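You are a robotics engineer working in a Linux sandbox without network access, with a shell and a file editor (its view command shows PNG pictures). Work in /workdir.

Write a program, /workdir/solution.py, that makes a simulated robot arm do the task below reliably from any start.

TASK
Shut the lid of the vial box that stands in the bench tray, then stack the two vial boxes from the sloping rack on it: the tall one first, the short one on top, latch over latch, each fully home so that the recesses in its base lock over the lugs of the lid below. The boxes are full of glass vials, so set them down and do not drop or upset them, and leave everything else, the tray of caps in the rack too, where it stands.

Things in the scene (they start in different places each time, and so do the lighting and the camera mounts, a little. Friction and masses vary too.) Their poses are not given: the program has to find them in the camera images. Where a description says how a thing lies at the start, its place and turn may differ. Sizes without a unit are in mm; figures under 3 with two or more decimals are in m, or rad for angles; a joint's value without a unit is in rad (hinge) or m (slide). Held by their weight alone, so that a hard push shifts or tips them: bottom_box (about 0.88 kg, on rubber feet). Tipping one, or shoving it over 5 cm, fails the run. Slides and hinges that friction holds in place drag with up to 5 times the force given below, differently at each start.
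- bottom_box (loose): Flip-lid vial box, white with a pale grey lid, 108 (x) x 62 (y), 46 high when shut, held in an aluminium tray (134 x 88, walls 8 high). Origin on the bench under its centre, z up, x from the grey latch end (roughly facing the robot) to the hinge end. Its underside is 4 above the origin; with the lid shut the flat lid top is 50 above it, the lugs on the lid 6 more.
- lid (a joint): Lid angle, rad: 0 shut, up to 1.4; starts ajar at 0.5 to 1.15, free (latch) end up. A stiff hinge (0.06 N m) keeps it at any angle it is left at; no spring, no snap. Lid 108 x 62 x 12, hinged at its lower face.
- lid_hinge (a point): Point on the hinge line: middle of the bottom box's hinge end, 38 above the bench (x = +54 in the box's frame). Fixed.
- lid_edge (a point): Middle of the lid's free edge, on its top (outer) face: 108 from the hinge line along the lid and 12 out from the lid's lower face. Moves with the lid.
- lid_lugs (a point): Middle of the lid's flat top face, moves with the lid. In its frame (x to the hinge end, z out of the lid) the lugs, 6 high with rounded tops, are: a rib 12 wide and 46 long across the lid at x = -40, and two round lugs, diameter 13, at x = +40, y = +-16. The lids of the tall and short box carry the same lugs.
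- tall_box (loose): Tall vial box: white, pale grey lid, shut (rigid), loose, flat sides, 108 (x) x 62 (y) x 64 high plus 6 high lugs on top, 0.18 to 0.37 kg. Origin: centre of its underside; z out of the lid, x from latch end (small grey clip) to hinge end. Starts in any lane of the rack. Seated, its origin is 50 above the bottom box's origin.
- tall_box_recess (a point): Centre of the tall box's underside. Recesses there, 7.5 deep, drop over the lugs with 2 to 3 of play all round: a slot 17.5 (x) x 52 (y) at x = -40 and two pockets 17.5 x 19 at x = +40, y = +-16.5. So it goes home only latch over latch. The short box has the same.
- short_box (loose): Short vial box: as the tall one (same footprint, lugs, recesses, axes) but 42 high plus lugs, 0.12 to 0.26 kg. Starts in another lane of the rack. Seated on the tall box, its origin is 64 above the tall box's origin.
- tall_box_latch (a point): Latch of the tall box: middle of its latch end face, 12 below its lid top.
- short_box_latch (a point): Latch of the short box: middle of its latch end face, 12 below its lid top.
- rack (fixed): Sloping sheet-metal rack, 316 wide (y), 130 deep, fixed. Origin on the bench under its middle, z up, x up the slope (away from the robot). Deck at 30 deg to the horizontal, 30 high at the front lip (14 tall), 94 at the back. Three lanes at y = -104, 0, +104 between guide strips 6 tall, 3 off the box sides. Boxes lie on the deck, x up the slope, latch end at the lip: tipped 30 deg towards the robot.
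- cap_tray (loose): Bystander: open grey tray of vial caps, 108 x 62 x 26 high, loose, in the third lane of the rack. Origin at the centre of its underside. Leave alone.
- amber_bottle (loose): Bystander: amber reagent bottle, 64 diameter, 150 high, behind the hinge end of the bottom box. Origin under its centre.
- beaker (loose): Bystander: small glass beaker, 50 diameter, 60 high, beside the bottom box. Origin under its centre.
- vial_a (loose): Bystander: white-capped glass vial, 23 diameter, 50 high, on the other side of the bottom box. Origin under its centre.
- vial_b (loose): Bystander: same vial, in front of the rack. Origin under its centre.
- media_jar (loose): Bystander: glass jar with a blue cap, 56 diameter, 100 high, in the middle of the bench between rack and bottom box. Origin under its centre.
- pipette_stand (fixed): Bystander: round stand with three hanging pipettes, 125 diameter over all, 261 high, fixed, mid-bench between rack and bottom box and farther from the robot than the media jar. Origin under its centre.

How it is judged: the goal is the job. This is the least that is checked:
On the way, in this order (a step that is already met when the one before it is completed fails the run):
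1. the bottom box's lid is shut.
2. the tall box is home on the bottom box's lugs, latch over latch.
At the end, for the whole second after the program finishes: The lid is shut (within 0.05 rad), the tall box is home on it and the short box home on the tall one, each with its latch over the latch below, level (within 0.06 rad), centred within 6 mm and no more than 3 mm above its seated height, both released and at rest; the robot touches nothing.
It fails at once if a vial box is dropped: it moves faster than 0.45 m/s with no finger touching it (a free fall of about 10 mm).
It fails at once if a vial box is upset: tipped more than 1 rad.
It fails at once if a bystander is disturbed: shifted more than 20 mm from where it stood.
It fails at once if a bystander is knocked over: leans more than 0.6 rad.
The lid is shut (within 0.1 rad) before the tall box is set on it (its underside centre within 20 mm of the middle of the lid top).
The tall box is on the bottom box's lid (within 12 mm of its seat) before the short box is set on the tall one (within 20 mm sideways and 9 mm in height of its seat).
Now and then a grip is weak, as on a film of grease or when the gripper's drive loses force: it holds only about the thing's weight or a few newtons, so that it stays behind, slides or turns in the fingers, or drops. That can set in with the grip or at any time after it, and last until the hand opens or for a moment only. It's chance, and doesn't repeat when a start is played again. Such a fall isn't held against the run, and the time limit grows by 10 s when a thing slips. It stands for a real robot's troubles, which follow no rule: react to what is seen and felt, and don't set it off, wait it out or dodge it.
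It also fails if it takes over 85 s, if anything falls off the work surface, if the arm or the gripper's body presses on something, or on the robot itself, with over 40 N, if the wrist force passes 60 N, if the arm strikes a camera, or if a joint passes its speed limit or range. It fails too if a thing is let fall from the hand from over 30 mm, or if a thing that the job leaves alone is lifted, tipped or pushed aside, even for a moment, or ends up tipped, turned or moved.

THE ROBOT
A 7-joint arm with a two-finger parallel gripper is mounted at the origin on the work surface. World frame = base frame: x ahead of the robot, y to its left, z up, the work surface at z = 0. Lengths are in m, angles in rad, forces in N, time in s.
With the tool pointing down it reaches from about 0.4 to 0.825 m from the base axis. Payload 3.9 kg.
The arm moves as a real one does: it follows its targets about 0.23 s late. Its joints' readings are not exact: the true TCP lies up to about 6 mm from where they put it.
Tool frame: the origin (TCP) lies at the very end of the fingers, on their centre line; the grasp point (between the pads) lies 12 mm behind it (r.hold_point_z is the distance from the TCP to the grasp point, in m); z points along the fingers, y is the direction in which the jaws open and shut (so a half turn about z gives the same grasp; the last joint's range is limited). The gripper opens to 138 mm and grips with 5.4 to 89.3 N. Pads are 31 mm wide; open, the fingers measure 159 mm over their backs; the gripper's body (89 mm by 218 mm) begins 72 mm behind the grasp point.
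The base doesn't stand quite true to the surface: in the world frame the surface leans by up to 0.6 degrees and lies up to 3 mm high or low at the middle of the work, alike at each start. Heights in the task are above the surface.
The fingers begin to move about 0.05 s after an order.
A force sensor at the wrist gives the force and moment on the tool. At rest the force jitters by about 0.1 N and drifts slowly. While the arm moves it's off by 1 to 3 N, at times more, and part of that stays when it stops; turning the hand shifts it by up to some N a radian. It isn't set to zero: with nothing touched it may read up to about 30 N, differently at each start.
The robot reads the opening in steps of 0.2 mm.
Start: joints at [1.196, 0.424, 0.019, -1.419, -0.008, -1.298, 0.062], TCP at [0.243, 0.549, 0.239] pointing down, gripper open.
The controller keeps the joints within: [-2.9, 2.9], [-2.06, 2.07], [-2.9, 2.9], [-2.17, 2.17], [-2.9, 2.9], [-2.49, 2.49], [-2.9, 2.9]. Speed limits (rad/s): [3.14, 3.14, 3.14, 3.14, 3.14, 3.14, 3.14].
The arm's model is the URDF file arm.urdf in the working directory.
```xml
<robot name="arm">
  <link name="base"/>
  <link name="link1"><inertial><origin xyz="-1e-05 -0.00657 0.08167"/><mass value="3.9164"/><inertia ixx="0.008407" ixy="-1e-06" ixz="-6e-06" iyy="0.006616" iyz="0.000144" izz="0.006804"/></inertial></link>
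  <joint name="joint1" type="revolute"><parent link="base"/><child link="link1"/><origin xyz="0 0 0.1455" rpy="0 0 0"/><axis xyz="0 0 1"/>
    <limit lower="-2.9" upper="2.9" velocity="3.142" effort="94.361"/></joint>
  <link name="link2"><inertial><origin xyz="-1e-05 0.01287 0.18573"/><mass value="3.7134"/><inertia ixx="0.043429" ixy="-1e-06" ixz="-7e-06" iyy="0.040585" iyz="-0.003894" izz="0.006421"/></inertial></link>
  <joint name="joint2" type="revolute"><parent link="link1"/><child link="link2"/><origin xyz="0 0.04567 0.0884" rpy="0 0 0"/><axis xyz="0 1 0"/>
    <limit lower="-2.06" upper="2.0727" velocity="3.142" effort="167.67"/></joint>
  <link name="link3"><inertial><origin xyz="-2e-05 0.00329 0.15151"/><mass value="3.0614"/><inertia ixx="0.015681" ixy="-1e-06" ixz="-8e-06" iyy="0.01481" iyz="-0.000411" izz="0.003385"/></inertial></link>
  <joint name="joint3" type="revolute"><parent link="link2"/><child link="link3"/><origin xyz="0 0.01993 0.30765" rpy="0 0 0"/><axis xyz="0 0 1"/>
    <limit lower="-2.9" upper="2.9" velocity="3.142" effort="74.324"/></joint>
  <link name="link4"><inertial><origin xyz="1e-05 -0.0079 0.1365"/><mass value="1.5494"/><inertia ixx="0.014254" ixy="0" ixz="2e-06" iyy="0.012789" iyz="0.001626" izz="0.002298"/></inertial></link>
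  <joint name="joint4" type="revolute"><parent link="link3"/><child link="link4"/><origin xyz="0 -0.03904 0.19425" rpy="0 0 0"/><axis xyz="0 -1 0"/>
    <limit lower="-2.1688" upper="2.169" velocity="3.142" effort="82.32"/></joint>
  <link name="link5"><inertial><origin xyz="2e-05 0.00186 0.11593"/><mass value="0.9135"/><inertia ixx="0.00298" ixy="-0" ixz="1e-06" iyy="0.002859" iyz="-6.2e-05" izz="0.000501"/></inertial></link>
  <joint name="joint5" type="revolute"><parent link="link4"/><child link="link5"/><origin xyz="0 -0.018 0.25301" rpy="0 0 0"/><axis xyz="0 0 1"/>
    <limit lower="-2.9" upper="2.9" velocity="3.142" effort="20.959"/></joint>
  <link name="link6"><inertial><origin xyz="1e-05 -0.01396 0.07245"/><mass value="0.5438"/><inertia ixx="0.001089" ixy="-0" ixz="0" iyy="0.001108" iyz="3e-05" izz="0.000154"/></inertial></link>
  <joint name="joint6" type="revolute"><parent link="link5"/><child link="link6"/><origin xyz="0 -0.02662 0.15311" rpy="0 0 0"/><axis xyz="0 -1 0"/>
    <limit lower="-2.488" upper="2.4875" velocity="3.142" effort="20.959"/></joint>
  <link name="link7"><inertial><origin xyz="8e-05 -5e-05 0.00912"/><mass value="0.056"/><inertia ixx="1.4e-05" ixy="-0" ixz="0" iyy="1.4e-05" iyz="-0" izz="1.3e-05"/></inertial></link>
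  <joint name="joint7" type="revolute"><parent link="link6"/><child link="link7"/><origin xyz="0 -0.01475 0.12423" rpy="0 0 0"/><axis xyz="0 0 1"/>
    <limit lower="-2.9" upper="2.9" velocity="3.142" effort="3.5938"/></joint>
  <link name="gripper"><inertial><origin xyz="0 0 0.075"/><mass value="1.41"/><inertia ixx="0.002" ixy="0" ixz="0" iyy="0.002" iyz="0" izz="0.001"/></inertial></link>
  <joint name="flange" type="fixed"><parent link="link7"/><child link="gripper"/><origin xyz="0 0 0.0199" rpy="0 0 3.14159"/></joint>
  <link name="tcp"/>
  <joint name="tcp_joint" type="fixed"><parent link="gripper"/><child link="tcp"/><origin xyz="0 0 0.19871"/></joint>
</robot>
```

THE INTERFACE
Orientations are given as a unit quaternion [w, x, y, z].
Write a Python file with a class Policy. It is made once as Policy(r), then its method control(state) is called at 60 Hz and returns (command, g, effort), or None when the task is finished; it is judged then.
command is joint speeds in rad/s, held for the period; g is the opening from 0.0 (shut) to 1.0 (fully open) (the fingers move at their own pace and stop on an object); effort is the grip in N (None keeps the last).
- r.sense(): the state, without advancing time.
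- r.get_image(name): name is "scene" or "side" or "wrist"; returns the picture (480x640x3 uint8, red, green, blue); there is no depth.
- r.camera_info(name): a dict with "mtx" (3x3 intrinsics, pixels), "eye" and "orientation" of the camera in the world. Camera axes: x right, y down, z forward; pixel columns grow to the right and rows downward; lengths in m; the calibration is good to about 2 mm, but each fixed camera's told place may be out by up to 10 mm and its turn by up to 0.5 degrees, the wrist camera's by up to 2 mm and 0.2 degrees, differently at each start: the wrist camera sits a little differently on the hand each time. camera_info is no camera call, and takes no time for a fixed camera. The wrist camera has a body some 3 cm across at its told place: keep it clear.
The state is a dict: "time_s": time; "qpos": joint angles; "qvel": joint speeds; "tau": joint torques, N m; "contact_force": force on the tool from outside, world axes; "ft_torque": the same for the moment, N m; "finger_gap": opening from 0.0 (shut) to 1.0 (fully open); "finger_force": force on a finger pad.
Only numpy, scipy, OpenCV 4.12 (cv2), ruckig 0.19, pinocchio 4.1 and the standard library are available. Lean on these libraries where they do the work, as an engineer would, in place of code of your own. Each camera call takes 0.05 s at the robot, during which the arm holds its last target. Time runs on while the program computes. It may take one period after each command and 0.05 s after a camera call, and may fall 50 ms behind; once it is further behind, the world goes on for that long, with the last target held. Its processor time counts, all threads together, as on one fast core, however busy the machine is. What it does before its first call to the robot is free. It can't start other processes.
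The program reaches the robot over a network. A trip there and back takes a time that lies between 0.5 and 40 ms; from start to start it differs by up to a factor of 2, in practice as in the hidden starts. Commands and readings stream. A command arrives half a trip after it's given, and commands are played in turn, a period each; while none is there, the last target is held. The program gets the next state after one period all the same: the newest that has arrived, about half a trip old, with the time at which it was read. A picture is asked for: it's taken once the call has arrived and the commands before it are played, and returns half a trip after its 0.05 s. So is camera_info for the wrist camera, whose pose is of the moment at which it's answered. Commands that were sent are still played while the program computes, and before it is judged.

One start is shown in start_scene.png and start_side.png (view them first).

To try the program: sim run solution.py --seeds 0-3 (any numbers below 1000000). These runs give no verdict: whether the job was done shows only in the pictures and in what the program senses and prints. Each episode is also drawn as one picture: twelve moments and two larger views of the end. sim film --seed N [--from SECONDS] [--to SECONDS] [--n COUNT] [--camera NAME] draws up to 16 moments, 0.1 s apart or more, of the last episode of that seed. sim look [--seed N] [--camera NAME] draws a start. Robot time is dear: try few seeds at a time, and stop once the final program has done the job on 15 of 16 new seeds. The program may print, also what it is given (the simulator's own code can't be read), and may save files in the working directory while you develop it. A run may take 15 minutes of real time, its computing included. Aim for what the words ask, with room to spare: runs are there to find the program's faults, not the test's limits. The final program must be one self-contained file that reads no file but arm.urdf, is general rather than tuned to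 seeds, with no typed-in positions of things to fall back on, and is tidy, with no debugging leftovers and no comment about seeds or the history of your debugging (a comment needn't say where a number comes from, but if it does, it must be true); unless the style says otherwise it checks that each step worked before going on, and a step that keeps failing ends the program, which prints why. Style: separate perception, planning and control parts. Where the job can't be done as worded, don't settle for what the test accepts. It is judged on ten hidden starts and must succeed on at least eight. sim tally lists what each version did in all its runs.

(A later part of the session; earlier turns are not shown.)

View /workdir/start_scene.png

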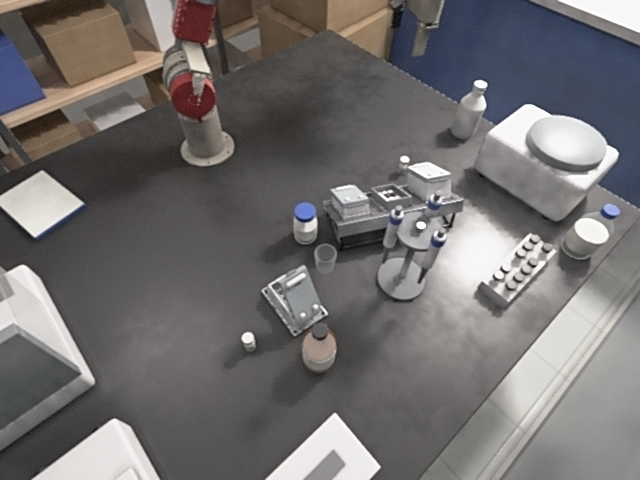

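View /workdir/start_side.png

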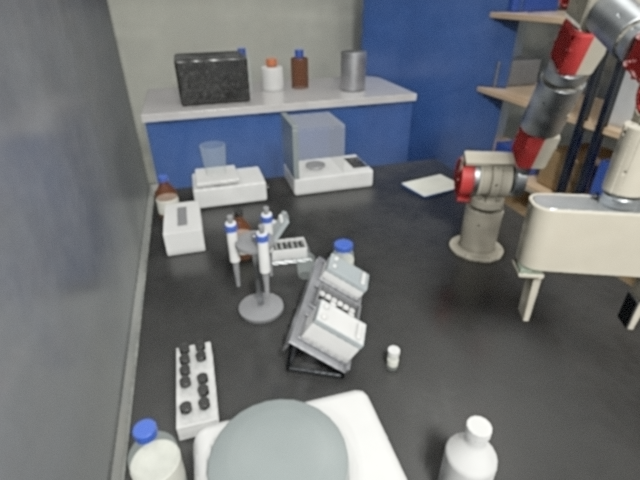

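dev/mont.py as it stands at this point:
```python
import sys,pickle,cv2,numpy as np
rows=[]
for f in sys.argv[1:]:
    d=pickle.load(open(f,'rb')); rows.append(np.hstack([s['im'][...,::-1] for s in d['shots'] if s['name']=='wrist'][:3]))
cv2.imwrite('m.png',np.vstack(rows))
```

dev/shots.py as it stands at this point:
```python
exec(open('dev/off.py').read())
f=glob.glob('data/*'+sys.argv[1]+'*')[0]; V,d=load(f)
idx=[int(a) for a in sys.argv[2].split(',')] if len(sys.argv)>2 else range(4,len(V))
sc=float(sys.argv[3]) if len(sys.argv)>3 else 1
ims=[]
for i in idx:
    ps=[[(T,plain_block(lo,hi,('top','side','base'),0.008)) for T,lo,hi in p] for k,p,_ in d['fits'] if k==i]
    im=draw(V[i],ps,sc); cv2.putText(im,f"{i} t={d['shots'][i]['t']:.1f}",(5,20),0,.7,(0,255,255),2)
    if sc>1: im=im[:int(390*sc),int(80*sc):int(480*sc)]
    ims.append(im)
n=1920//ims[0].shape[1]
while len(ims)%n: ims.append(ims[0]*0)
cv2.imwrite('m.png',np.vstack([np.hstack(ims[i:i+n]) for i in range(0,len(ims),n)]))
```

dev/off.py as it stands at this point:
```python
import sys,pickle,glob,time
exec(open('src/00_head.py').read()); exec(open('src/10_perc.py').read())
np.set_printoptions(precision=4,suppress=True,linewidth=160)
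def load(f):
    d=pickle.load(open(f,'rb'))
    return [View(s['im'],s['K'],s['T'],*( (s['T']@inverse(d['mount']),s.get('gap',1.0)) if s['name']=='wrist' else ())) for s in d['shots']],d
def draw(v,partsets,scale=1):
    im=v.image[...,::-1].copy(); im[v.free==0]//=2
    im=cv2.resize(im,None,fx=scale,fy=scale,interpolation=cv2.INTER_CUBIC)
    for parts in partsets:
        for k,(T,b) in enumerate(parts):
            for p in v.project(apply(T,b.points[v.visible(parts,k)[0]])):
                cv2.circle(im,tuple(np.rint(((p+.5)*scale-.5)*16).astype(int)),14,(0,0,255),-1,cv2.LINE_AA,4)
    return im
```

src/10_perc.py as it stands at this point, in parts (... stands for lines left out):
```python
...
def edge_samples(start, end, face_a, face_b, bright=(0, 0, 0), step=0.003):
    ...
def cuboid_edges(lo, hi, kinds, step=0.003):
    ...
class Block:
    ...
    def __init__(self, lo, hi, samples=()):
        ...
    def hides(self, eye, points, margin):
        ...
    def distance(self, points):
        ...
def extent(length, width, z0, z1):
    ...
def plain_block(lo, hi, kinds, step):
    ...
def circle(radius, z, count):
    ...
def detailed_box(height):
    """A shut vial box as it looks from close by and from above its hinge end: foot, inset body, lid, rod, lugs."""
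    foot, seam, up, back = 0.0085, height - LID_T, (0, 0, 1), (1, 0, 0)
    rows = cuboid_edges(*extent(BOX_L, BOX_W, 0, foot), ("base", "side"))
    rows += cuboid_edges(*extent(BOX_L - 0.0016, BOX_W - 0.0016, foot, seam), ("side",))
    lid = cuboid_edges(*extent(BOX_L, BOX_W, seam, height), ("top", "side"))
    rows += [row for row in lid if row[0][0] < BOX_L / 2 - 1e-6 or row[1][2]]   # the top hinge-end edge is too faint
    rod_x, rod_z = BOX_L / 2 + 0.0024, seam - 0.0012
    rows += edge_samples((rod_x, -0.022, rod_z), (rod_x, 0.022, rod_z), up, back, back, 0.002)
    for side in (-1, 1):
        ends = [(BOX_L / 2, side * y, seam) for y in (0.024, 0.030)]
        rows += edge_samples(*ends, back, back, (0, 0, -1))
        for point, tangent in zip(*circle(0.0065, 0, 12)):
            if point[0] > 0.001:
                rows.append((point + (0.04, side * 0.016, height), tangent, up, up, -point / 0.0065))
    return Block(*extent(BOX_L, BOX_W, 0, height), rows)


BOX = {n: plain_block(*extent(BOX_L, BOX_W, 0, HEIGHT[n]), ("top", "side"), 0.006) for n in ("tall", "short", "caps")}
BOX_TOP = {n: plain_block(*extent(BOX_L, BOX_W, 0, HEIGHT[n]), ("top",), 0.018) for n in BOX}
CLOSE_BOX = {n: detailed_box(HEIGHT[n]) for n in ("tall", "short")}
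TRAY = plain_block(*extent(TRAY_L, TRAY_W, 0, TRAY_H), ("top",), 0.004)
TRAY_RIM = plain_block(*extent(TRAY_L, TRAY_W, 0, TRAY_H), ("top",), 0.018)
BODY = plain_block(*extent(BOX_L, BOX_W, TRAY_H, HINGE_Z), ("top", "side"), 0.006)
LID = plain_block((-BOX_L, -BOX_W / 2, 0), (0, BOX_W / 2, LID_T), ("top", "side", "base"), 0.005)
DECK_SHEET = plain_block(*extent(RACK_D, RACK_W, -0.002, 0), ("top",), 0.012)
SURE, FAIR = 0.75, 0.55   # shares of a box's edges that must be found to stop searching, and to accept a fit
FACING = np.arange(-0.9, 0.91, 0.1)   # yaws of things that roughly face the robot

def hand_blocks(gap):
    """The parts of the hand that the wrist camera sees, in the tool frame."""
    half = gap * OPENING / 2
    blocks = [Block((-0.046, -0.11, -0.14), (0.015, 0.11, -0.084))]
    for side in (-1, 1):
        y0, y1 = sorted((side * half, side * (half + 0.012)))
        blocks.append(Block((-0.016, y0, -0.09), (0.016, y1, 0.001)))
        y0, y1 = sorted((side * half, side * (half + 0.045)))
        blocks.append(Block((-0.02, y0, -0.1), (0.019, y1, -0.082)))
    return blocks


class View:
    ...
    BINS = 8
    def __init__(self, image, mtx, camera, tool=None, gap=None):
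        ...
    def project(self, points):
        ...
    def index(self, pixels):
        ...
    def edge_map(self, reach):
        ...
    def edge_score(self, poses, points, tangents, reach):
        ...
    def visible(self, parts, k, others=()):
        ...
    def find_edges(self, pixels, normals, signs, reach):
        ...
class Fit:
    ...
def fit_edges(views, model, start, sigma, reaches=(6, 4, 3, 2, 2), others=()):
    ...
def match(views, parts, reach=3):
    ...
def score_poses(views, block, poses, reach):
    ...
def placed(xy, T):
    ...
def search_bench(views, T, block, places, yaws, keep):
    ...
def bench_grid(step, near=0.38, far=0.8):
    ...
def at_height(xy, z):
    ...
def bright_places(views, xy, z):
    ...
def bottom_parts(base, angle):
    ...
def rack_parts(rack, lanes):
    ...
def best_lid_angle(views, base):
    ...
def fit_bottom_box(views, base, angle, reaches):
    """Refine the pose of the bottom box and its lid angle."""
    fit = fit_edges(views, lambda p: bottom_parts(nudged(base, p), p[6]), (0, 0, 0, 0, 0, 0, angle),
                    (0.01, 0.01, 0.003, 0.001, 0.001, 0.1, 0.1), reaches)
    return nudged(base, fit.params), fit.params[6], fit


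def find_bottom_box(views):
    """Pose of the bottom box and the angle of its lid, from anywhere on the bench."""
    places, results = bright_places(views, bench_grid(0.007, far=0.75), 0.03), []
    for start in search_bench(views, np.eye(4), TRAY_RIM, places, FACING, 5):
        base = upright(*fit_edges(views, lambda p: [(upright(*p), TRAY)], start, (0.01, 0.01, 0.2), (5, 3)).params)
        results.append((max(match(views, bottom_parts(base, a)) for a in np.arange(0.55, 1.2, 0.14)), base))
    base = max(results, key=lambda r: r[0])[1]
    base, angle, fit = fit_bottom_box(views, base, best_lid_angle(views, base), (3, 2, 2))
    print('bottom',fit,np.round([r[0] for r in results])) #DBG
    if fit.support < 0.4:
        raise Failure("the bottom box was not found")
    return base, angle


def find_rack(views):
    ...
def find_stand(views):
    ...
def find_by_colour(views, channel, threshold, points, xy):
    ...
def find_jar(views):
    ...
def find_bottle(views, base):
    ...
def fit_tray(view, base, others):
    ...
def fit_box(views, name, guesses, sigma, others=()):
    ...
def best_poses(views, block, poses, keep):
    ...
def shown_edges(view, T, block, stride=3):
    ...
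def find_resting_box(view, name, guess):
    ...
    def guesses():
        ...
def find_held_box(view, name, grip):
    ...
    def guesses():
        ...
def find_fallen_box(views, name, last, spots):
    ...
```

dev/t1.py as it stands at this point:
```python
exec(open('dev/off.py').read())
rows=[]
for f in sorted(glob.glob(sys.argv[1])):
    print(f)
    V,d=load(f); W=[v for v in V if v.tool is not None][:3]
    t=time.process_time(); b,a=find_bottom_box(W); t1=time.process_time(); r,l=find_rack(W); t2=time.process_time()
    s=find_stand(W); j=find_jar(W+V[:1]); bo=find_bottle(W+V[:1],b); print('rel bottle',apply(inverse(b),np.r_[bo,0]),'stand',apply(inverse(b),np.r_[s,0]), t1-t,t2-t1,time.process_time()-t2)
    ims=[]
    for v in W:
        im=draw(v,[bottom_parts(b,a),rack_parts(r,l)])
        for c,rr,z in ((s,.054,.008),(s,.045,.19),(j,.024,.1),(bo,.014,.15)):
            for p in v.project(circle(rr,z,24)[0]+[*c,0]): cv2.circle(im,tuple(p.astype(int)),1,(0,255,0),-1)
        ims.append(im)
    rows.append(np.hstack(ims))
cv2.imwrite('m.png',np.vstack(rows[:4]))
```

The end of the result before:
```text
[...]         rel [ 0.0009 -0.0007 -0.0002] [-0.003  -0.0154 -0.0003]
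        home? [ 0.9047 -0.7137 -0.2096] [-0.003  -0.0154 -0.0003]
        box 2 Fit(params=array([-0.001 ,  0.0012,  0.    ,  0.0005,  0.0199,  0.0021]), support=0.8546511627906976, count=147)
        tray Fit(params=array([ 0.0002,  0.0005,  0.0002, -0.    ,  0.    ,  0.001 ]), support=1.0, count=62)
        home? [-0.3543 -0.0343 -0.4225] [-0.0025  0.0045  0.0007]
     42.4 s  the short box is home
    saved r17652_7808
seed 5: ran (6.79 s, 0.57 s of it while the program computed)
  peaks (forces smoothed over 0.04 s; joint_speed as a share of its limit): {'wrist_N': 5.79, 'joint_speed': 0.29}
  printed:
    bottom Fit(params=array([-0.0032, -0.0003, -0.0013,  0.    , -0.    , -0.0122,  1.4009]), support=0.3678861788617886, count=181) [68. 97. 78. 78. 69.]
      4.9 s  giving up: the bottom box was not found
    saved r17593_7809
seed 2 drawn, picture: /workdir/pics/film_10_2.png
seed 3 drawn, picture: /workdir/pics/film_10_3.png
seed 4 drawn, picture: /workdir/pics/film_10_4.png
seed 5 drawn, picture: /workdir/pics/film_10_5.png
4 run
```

```bash
cd /workdir; python3 dev/mont.py data/r17593* data/r17652* data/r17689*; cat > dev/t7.py <<'E'
exec(open('dev/off.py').read())
ims=[]
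for tag,ids in (('r17689',(7,8,9,11)),('r17652',(8,9,18,4))):
  V,d=load(glob.glob('data/'+tag+'*')[0])
  for i in ids:
    fs=[f for f in d['fits'] if f[0]==i]
    ps=[[(fs[0][1][0][0],CLOSE_BOX[fs[0][2]])]] if fs else []
    V[i].free[:]=1
    ims.append(draw(V[i],ps,2)[260:780,220:700])
cv2.imwrite('z.png',np.vstack([np.hstack(ims[:4]),np.hstack(ims[4:])]))
V,d=load(glob.glob('data/r17689*')[0])
for st,q in d['log'][::4]:
    if 36.2<st['time_s']<39.5: print(round(st['time_s'],2),st['contact_force'].round(1),round(st['finger_force'],1),round(st['finger_gap']*138,1))
E
python3 dev/t7.py
```

View /workdir/m.png

View /workdir/z.png

```text
36.24 [-0.5 -2.7 -7.3] 0.0 94.1
36.31 [-0.6 -2.7 -7.2] 0.0 94.1
36.38 [-0.6 -2.6 -7.2] 0.0 94.1
36.44 [-0.8 -2.8 -7.2] 0.0 84.7
36.51 [-0.6 -2.7 -7.3] 0.0 68.8
36.58 [ 0.  -2.6 -8.2] 50.0 62.1
36.64 [-0.4 -2.8 -7.9] 50.0 62.1
36.77 [-0.5 -2.5 -7.5] 14.5 62.1
36.83 [-0.4 -2.6 -7.6] 12.8 62.1
36.9 [-0.6 -2.5 -7.6] 12.7 62.1
36.97 [-0.5 -2.3 -7.5] 12.7 62.1
37.03 [-0.5 -2.5 -7.4] 12.7 62.1
37.1 [-0.2 -2.4 -7.7] 12.7 62.1
37.17 [-0.  -2.2 -7.7] 12.7 62.1
37.23 [ 1.1 -1.7 -8.1] 12.7 62.1
37.3 [ 0.1 -1.5 -9.1] 12.6 62.1
37.37 [-0.3 -0.4 -8.4] 12.7 62.1
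37.43 [-0.4 -1.8 -8.4] 12.7 62.1
37.5 [-0.2 -2.5 -8.4] 12.7 62.1
37.57 [-0.6 -3.  -8.3] 12.7 62.1
37.63 [-0.3 -2.7 -8. ] 12.7 62.1
37.7 [-0.5 -2.9 -8.4] 12.7 62.1
37.77 [-0.1 -2.6 -8.6] 12.7 62.1
37.83 [-0.2 -2.6 -8.4] 12.7 62.1
37.96 [-0.5 -2.7 -8.1] 12.7 62.1
38.02 [-0.8 -3.2 -8. ] 12.7 62.1
38.09 [-1.4 -3.3 -8. ] 12.7 62.1
38.16 [-1.2 -2.6 -8.3] 12.7 62.1
38.23 [-1.9 -3.  -7.4] 12.7 62.1
38.29 [-2.5 -3.  -7.9] 12.7 62.1
38.36 [-1.6 -2.8 -7.3] 12.7 62.1
38.42 [-1.9 -3.4 -7.1] 12.7 62.1
38.49 [-1.6 -3.5 -6.1] 12.7 62.1
38.56 [-0.9 -3.3 -5.8] 12.7 62.1
38.62 [-0.1 -3.  -6.6] 12.7 62.1
38.69 [-0.2 -2.2 -6.4] 12.7 62.1
38.76 [-0.7 -1.6 -6.6] 12.7 62.1
38.83 [-0.2 -2.  -6.4] 12.7 62.1
38.89 [-0.1 -1.6 -6.4] 12.7 62.1
38.96 [ 0.2 -2.  -6.1] 12.7 62.1
39.02 [ 0.2 -1.9 -6. ] 12.7 62.1
39.09 [ 0.4 -1.7 -6.4] 12.7 62.1
39.16 [-0.4 -2.2 -7.8] 0.0 71.5
39.23 [-1.8 -3.6 -7.6] 0.0 86.3
39.29 [-0.1 -2.7 -7.3] 0.0 92.0
39.36 [-0.5 -2.8 -7.5] 0.0 93.5
39.42 [-0.7 -3.5 -7. ] 0.0 93.9
39.49 [-0.5 -2.3 -7.7] 0.0 94.1
```

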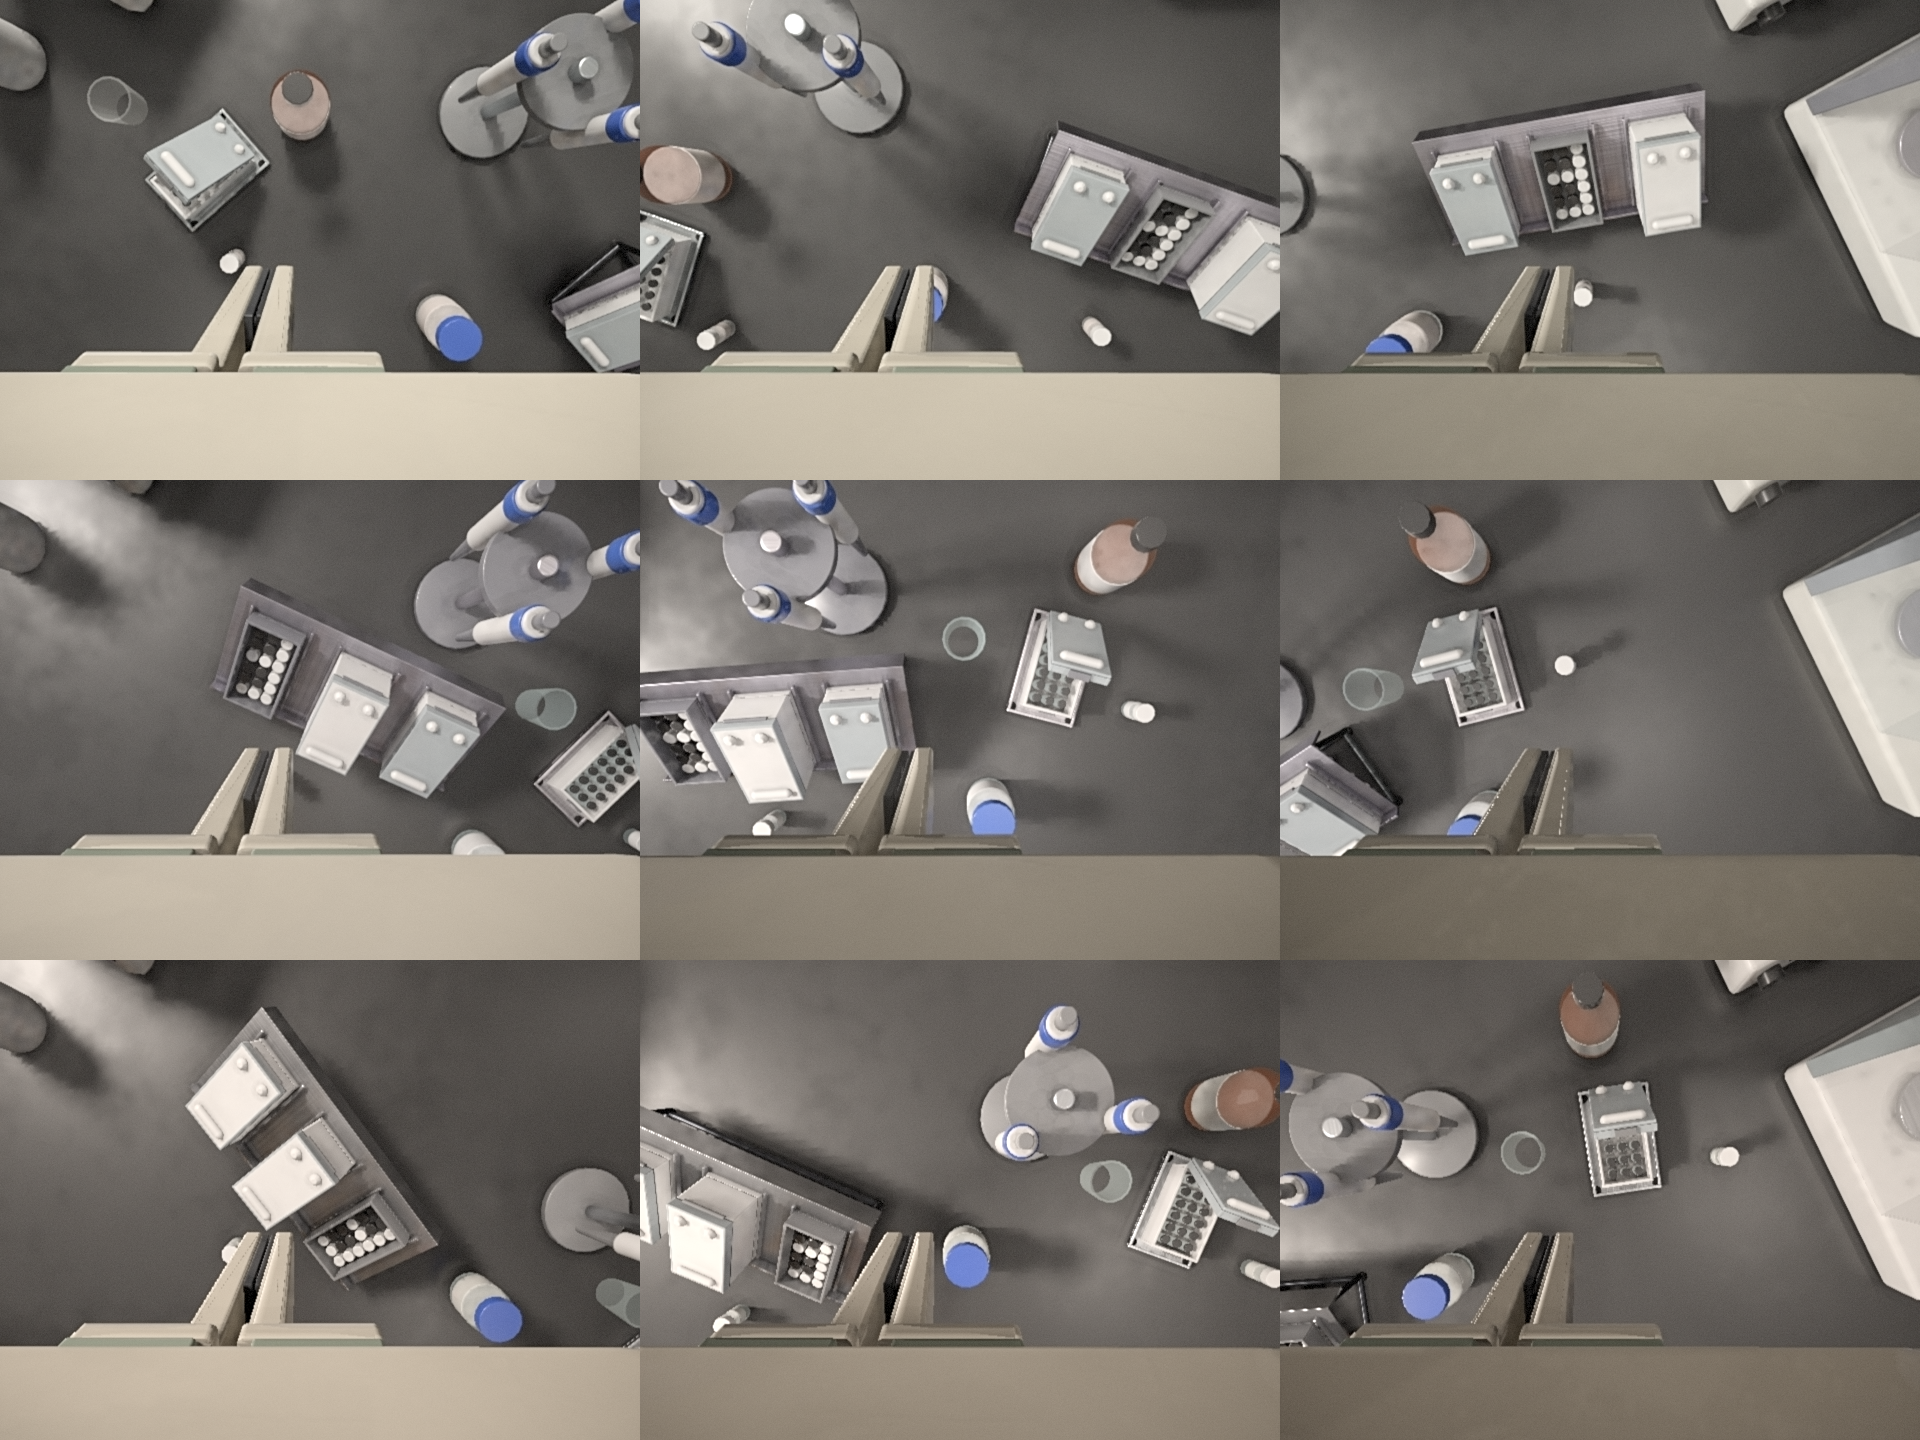

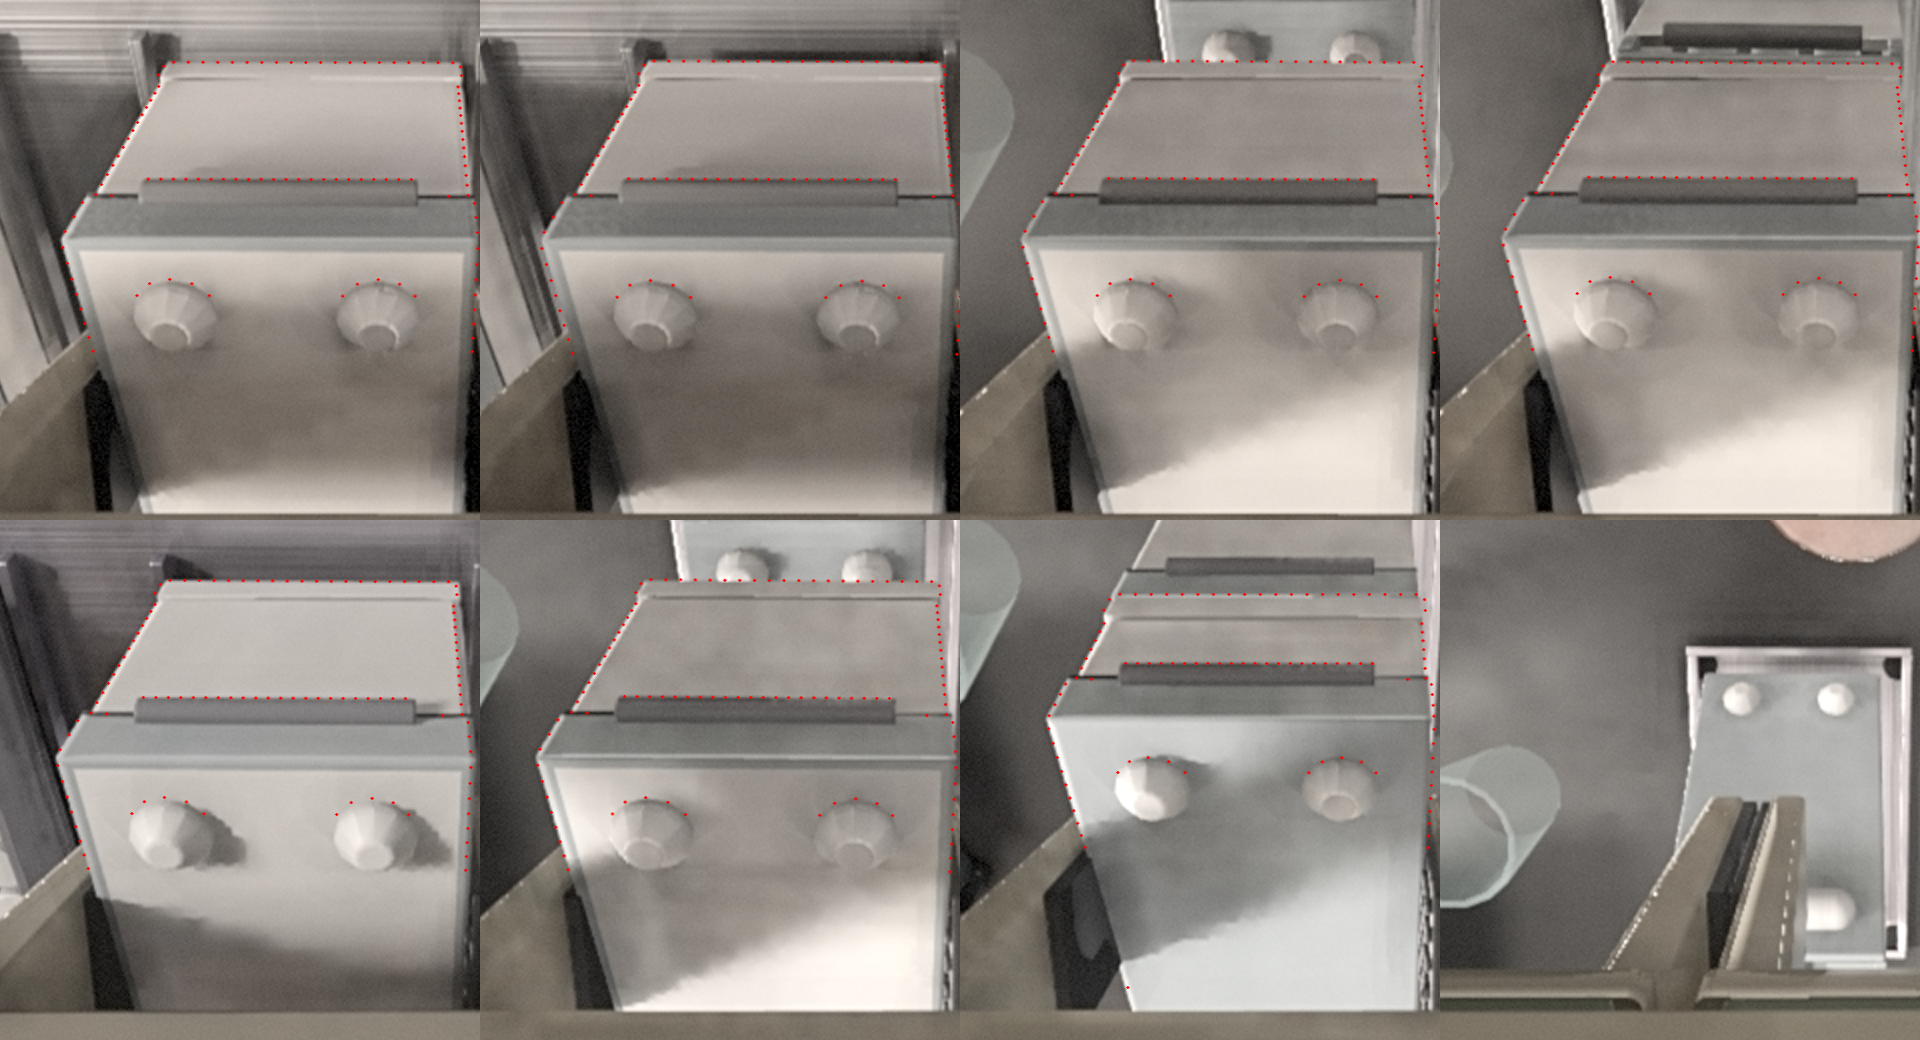

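```bash
cd /workdir; python3 - <<'E'
p=open('src/10_perc.py').read()
p=p.replace('''        y0, y1 = sorted((side * half, side * (half + 0.012)))''','''        y0, y1 = sorted((side * (half + 0.003), side * (half + 0.012)))''')
p=p.replace('''        for point, tangent in zip(*circle(0.0065''','''        ends = [(BOX_L / 2 + 0.0016, side * 0.0223, seam + dz) for dz in (-0.0016, 0.001)]
        rows += edge_samples(*ends, back, back, (0, side, 0), 0.0005)
        for point, tangent in zip(*circle(0.0065''')
p=p.replace('''def find_bottom_box(views):
    """Pose of the bottom box and the angle of its lid, from anywhere on the bench."""
    places, results = bright_places(views, bench_grid(0.007, far=0.75), 0.03), []
    for start in search_bench(views, np.eye(4), TRAY_RIM, places, FACING, 5):''','''def find_bottom_box(views, rack, stand):
    """Pose of the bottom box and the angle of its lid, from wherever the rack and the stand leave room."""
    places, results = bright_places(views, bench_grid(0.006, far=0.75), 0.03), []
    places = places[(DECK_SHEET.distance(apply(inverse(rack), at_height(places, 0))) > TRAY_W / 2)
                    & (np.linalg.norm(places - stand, axis=1) > STAND_R + TRAY_W / 2)]
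    for start in search_bench(views, np.eye(4), TRAY_RIM, places, FACING, 8):''')
p=p.replace("TRAY_RIM = plain_block(*extent(TRAY_L, TRAY_W, 0, TRAY_H), (\"top\",), 0.018)","TRAY_RIM = plain_block(*extent(TRAY_L, TRAY_W, 0, TRAY_H), (\"top\",), 0.014)")
open('src/10_perc.py','w').write(p)
t=open('dev/t1.py').read()
t=t.replace("b,a=find_bottom_box(W); t1=time.process_time(); r,l=find_rack(W); t2","r,l=find_rack(W); s=find_stand(W); t1=time.process_time(); b,a=find_bottom_box(W,r,s); t2").replace("    s=find_stand(W); j=","    j=")
open('dev/t1.py','w').write(t)
E
python3 dev/t1.py 'data/*' | grep -v 'colour'
cat > dev/t8.py <<'E'
exec(open('dev/off.py').read())
P=print; LAST=[]
def print(*a):
    if 'box' in a[0]: LAST[:]=a[1:]
def gf(name,l=20): return shift(z={"tall": 0.036, "short": 0.028}[name]) @ pitch(np.radians(l)) @ FLIP @ shift(z=HOLD_DEPTH)
for f in sorted(glob.glob(sys.argv[1])):
    V,d=load(f); P(f); last=None
    for i,ps,n in d['fits']:
        if isinstance(n,str) and .42<d['shots'][i]['gap']<.48:
            if n!=last: g=inverse(ps[0][0])@V[i].tool
            last=n
            h=find_held_box(V[i],n,g)
            if h is None: P('NONE',i); continue
            g=inverse(h)@V[i].tool; o,r=difference(V[i].tool@inverse(gf(n)),h); P(i,n,(o*1000).round(1),(r*1000).round(0),LAST[0],round(LAST[1].support,2))
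E
python3 dev/t8.py 'data/r176*'
```

```text
data/r17094_5871.pkl
rack Fit(params=array([ 0.5219, -0.1965,  0.0983, -0.0043]), support=0.6290571870170015, count=407) {'tall': 0.104, 'short': 0.0, 'caps': -0.104} [(387, True), (387, True), (306, False)]
stand [0.59  0.075] 52.895447 20.75486
bottom Fit(params=array([-0.0009,  0.001 , -0.0049, -0.0001,  0.0001, -0.0049,  0.9264]), support=0.86, count=301) [195.  64.  22.  35.  13.  72.  50.  24.]
rel bottle [0.1335 0.0307 0.0049] stand [ 0.1765 -0.2781  0.0049] 2.831680466 1.4392364989999997 0.23233778700000052
data/r17593_7809.pkl
rack Fit(params=array([ 0.5039, -0.2621, -0.3336, -0.006 ]), support=0.6482142857142857, count=363) {'tall': -0.104, 'short': 0.104, 'caps': 0.0} [(285, True), (237, False), (285, True)]
stand [0.67 0.1 ] 40.744446 29.979641
bottom Fit(params=array([-0.0005,  0.0005, -0.0014, -0.0001, -0.    , -0.0005,  0.8035]), support=0.7784256559766763, count=267) [186.  80.  49.  44.  41.  83.  47.  41.]
rel bottle [ 0.136  -0.0249  0.0014] stand [ 0.3101 -0.1752  0.0014] 1.7691456679999993 1.5064907650000006 0.16420583600000072
data/r17652_7808.pkl
rack Fit(params=array([ 0.4832,  0.193 ,  0.0743, -0.007 ]), support=0.6868131868131868, count=375) {'tall': 0.0, 'short': -0.104, 'caps': 0.104} [(328, True), (328, True), (213, True)]
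stand [0.645 0.12 ] 39.062634 19.284704
bottom Fit(params=array([-0.0001,  0.0008, -0.0026,  0.    ,  0.0001, -0.0001,  0.8302]), support=0.5949152542372881, count=351) [241. 113.  79.  51. 104. 136.  33.  39.]
rel bottle [ 0.132  -0.0176  0.0026] stand [0.0307 0.2847 0.0026] 1.9274272640000003 1.7423746300000005 0.15456524799999904
data/r17657_7807.pkl
rack Fit(params=array([ 0.4785, -0.2697, -0.2606, -0.0042]), support=0.6865384615384615, count=357) {'tall': 0.104, 'short': -0.104, 'caps': 0.0} [(299, True), (229, False), (229, False)]
stand [ 0.7  -0.06] 40.13349 23.444572
bottom Fit(params=array([ 0.    ,  0.0005, -0.0005, -0.0002,  0.0001,  0.004 ,  1.0269]), support=0.7137096774193549, count=354) [234.  79. 101.  15.  24. 100.  87.  19.]
rel bottle [ 0.1302 -0.0128  0.0005] stand [ 0.2054 -0.2018  0.0005] 1.9484622260000002 1.8409142339999995 0.13607192000000268
data/r17689_7804.pkl
rack Fit(params=array([ 0.4747,  0.2405, -0.4235, -0.0064]), support=0.8104166666666667, count=389) {'tall': 0.0, 'short': 0.104, 'caps': -0.104} [(293, True), (201, False), (213, False)]
stand [ 0.585 -0.105] 58.553795 22.621017
bottom Fit(params=array([ 0.    ,  0.0001, -0.0049, -0.0002, -0.    ,  0.0003,  1.0833]), support=0.7893462469733656, count=326) [202.  93.  81.  90.  93.  58.  45.  38.]
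rel bottle [0.1373 0.0183 0.0049] stand [0.0421 0.2358 0.0049] 1.9835849700000026 1.8795849029999978 0.165576736000002
data/sv00_2032.pkl
rack Fit(params=array([ 0.4767, -0.2726, -0.2677, -0.0028]), support=0.7713498622589532, count=280) {'tall': 0.104, 'short': -0.104, 'caps': 0.0} [(218, True), (217, True), (178, False)]
stand [ 0.7   -0.065] 36.846436 17.613918
bottom Fit(params=array([-0.0006,  0.0005, -0.0022, -0.0005,  0.0001,  0.0052,  1.0269]), support=0.7345971563981043, count=310) [206.  96.  24.  54.  94.  40.  80.  46.]
rel bottle [ 0.1341 -0.0138  0.0022] stand [ 0.2055 -0.2006  0.0021] 2.0339572859999997 1.788178919 0.16947193000000027
data/sv01_2030.pkl
rack Fit(params=array([ 0.5206, -0.1991,  0.0928, -0.0042]), support=0.6690140845070423, count=285) {'tall': 0.104, 'short': 0.0, 'caps': -0.104} [(237, True), (237, True), (171, False)]
stand [0.59  0.075] 41.568966 16.852901
bottom Fit(params=array([-0.0009,  0.0004, -0.0034, -0.0003, -0.    ,  0.0043,  0.9263]), support=0.9047619047619048, count=228) [126.  72.  85.  13.  44.  41.  25.  54.]
rel bottle [0.1352 0.0288 0.0034] stand [ 0.1729 -0.2764  0.0033] 1.9128090309999983 1.4279295190000028 0.16774354000000002
data/sv02_2035.pkl
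rack Fit(params=array([ 0.4852,  0.19  ,  0.0695, -0.0063]), support=0.7055016181229773, count=218) {'tall': 0.0, 'short': -0.104, 'caps': 0.104} [(185, True), (185, True), (147, False)]
stand [0.645 0.12 ] 42.161774 19.08004
bottom Fit(params=array([ 0.0012, -0.0001, -0.0029,  0.    , -0.    , -0.0084,  0.8311]), support=0.5442477876106194, count=246) [217. 106.  73.  57.  97.  23.  52.  34.]
rel bottle [ 0.135  -0.0234  0.0029] stand [0.0384 0.285  0.0029] 1.9715104240000016 1.9018176310000001 0.17157449199999775
data/sv03_2031.pkl
rack Fit(params=array([ 0.4762,  0.2367, -0.4287, -0.0053]), support=0.7177700348432056, count=206) {'tall': 0.0, 'short': 0.104, 'caps': -0.104} [(176, True), (176, True), (145, False)]
stand [ 0.585 -0.11 ] 40.501106 13.308034
bottom Fit(params=array([-0.0007, -0.0002, -0.0022,  0.0001, -0.    , -0.0025,  1.0741]), support=0.7723342939481268, count=268) [190. 102.  56. 112.  47.  82.  35.  39.]
rel bottle [0.1383 0.022  0.0022] stand [0.0437 0.2344 0.0022] 1.8651557900000029 1.6276429039999982 0.16898661100000112
data/r17652_7808.pkl
7 tall [0.1 0.2 0.4] [ 2.  2. -2.] 2 0.8
8 tall [0.3 0.2 0.2] [ 2. -1. -3.] 2 0.79
9 tall [ 0.9 -0.3  1.5] [ 2.  3. -4.] 12 0.66
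10 tall [ 0.8 -0.3  1.6] [ 3.  4. -5.] 12 0.7
11 tall [ 0.7 -0.3  1.5] [ 3.  9. -3.] 12 0.73
14 short [ 1.3 -0.8  0.3] [ -0. -45.   2.] 2 0.77
15 short [ 1.6 -0.8  0.2] [ -2. -51.   0.] 2 0.76
16 short [ 1.2 -0.7 -0.3] [ -2. -46.   2.] 12 0.7
17 short [ 1.4 -0.8 -0.4] [ -2. -51.   5.] 12 0.72
18 short [ 2.2 -1.  -1.1] [ -3. -70.   5.] 12 0.7
data/r17657_7807.pkl
7 tall [-0.  -0.4  0.5] [ 1.  3. -2.] 12 0.71
8 tall [ 0.1 -0.4  0.4] [ 1.  1. -2.] 12 0.7
9 tall [ 0.4 -0.6  0.9] [ 1.  4. -5.] 12 0.74
10 tall [ 0.2 -0.4  0.6] [ 2.  3. -5.] 12 0.73
11 tall [-0.1 -0.4  1. ] [ 3. 11. -6.] 12 0.73
14 short [-0.4 -0.7 -0.2] [0. 6. 2.] 2 0.77
15 short [-0.2 -0.7 -0.3] [0. 2. 0.] 12 0.75
16 short [-0.8 -0.5 -1.1] [-1.  7.  2.] 12 0.71
17 short [-0.8 -0.5 -1.3] [-3.  4.  4.] 12 0.72
18 short [-1.2 -0.6 -0.8] [-4. 15.  5.] 12 0.72
data/r17689_7804.pkl
7 tall [ 0.1 -0.7  0.6] [ 4.  1. -1.] 12 0.71
8 tall [ 0.3 -0.6  0.4] [ 4. -3. -3.] 12 0.69
9 tall [ 0.5 -0.6  0.9] [ 4. -1. -6.] 12 0.69
10 tall [ 0.4 -0.5  0.7] [ 4. -2. -6.] 12 0.73
11 tall [-0.  -0.4  0.9] [ 6.  8. -6.] 2 0.76
14 short [ 0.2 -0.9 -0.6] [ 1.  0. -1.] 2 0.78
15 short [ -5.7  -0.9 -12.3] [ 2. -5. -0.] 4 0.84
17 short [ 2.5 -1.5 -0.4] [  0. -35.  -3.] 4 0.76
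18 short [ 0.7 -0.9 -0.6] [ 0. -6. -1.] 2 0.83
19 short [ 0.8 -0.9 -0.5] [ 1. -5.  2.] 12 0.72
20 short [ 0.8 -1.  -0.1] [1. 0. 2.] 12 0.71
21 short [ 1.5 -1.1 -0.7] [ -1. -21.   1.] 12 0.74
```

```bash
cd /workdir; cat > dev/t9.py <<'E'
exec(open('dev/off.py').read())
P=print; print=lambda *a:None
from collections import defaultdict
R=defaultdict(list)
for f in sorted(glob.glob(sys.argv[1])):
    V,d=load(f)
    for i,ps,n in d['fits']:
        held=.42<d['shots'][i]['gap']<.48
        if not isinstance(n,str) or held!=(sys.argv[2]=='h'): continue
        v=V[i]; T,_=fit_box([v],n,[ps[0][0]],(.005,.002,.005,.005,.06,.005)); b=CLOSE_BOX[n]
        show,br=v.visible([(T,b)],0); pts=apply(T,b.points[show]); px=v.project(pts)
        al=v.project(pts+.001*b.tangents[show]@T[:3,:3].T)-px; nr=al[:,::-1]*(1,-1)/np.linalg.norm(al,axis=1,keepdims=True)
        sg=np.sign(((v.project(pts+.001*br[show])-px)*nr).sum(1))*br[show].any(1)
        off,c=v.find_edges(px,nr,sg,3)
        for p,t,o,cc,s in zip(b.points[show]*1000,b.tangents[show],off,c,sg):
            ax=np.abs(t).argmax(); q=p.copy(); q[2]-=HEIGHT[n]*1000 if q[2]>HEIGHT[n]*1000-14 else 0
            if np.abs(t).max()<.999 or (abs(p[0]-46.5)<.01): k=('lug',np.sign(p[1]))
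            else:
                z=q[2]; q[ax]=0 if ax!=0 else (p[0]>15)
                if ax==2: q[2]=1 if 0<z<8.5 else 2 if z>8.5 else 3
                k=tuple(q.round(1).tolist())+(int(ax),)
            R[k].append((o*(s or 1),cc))
for k,r in R.items():
    r=np.array(r); g=r[:,1]>4
    P(k,len(r),'contrast',np.median(r[:,1]).round(),'offset to bright side px',np.percentile(r[g,0],[15,50,85]).round(2) if g.any() else '', 'good',(g&(abs(r[:,0])<1)).mean().round(2))
E
python3 dev/t9.py 'data/r176*' h; echo; python3 dev/t9.py 'data/r176*' r
```

```text
(54.0, 0.0, 0.0, 1) 640 contrast 23.0 offset to bright side px [-0.12  0.06  0.38] good 0.88
(54.0, -31.0, 1.0, 2) 64 contrast 26.0 offset to bright side px [-1.03 -0.08  0.67] good 0.61
(54.0, 31.0, 1.0, 2) 64 contrast 52.0 offset to bright side px [0.08 0.62 1.08] good 0.78
(53.2, -30.2, 2.0, 2) 297 contrast 15.0 offset to bright side px [-2.07 -0.91  0.  ] good 0.48
(53.2, -30.2, 3.0, 2) 32 contrast 8.0 offset to bright side px [-2.54 -1.67 -0.1 ] good 0.25
(53.2, 30.2, 2.0, 2) 297 contrast 64.0 offset to bright side px [-0.47 -0.27 -0.02] good 1.0
(53.2, 30.2, 3.0, 2) 32 contrast 16.0 offset to bright side px [-0.35 -0.09  0.22] good 1.0
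(0.0, -31.0, 0.0, 0) 217 contrast 32.0 offset to bright side px [-1.65 -0.01  0.61] good 0.71
(1.0, -31.0, 0.0, 0) 376 contrast 26.0 offset to bright side px [-0.61  0.    0.8 ] good 0.77
('lug', np.float64(-1.0)) 192 contrast 9.0 offset to bright side px [0.11 2.42 3.1 ] good 0.18
(0.0, 31.0, 0.0, 0) 267 contrast 27.0 offset to bright side px [0.03 1.65 2.55] good 0.3
(1.0, 31.0, 0.0, 0) 384 contrast 41.0 offset to bright side px [-0.08  0.11  1.84] good 0.79
('lug', np.float64(1.0)) 192 contrast 8.0 offset to bright side px [0.06 1.42 3.01] good 0.28
(54.0, -31.0, 3.0, 2) 113 contrast 27.0 offset to bright side px [-2.15 -0.47  0.08] good 0.58
(54.0, 31.0, 3.0, 2) 113 contrast 44.0 offset to bright side px [-0.57 -0.24 -0.06] good 0.99
(56.4, 0.0, -13.2, 1) 704 contrast 29.0 offset to bright side px [-0.17 -0.    0.09] good 1.0
(54.0, 0.0, -12.0, 1) 64 contrast 55.0 offset to bright side px [0.7  1.24 1.62] good 0.28
(55.6, -22.3, 3.0, 2) 160 contrast 27.0 offset to bright side px [-1.69 -1.02 -0.37] good 0.39
(55.6, 22.3, 3.0, 2) 160 contrast 21.0 offset to bright side px [-0.74 -0.32 -0.06] good 0.92

(54.0, 0.0, 0.0, 1) 260 contrast 23.0 offset to bright side px [-0.35  0.1   0.39] good 0.93
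(54.0, -31.0, 1.0, 2) 26 contrast 31.0 offset to bright side px [-1.08 -0.17  0.39] good 0.77
(54.0, 31.0, 1.0, 2) 26 contrast 50.0 offset to bright side px [-1.67  0.21  0.64] good 0.81
(53.2, -30.2, 2.0, 2) 120 contrast 22.0 offset to bright side px [-1.8  -1.28 -0.3 ] good 0.37
(53.2, -30.2, 3.0, 2) 13 contrast 12.0 offset to bright side px [-1.7  -1.22 -0.4 ] good 0.38
(53.2, 30.2, 2.0, 2) 120 contrast 58.0 offset to bright side px [-0.46 -0.25 -0.05] good 0.98
(53.2, 30.2, 3.0, 2) 13 contrast 15.0 offset to bright side px [-1.31 -0.14  0.29] good 0.69
(0.0, -31.0, 0.0, 0) 290 contrast 40.0 offset to bright side px [-0.37 -0.05  0.22] good 0.99
(1.0, -31.0, 0.0, 0) 156 contrast 22.0 offset to bright side px [-0.2   0.3   1.57] good 0.71
('lug', np.float64(-1.0)) 78 contrast 12.0 offset to bright side px [0.53 2.24 2.7 ] good 0.19
(0.0, 31.0, 0.0, 0) 290 contrast 74.0 offset to bright side px [-0.1  -0.02  0.08] good 1.0
(1.0, 31.0, 0.0, 0) 156 contrast 70.0 offset to bright side px [-0.05  0.05  0.16] good 1.0
('lug', np.float64(1.0)) 78 contrast 12.0 offset to bright side px [0.19 2.14 2.75] good 0.27
(54.0, -31.0, 3.0, 2) 46 contrast 13.0 offset to bright side px [-1.21 -0.15  0.36] good 0.63
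(54.0, 31.0, 3.0, 2) 46 contrast 38.0 offset to bright side px [-0.44 -0.16  0.  ] good 1.0
(56.4, 0.0, -13.2, 1) 286 contrast 27.0 offset to bright side px [-0.26  0.01  0.11] good 1.0
(54.0, 0.0, -12.0, 1) 26 contrast 34.0 offset to bright side px [0.55 1.   1.38] good 0.5
(55.6, -22.3, 3.0, 2) 65 contrast 26.0 offset to bright side px [-0.66 -0.12  0.08] good 1.0
(55.6, 22.3, 3.0, 2) 65 contrast 22.0 offset to bright side px [-0.93 -0.72 -0.49] good 0.89
(-54.0, 0.0, 0.0, 1) 200 contrast 52.0 offset to bright side px [-0.11  0.03  0.18] good 0.97
```

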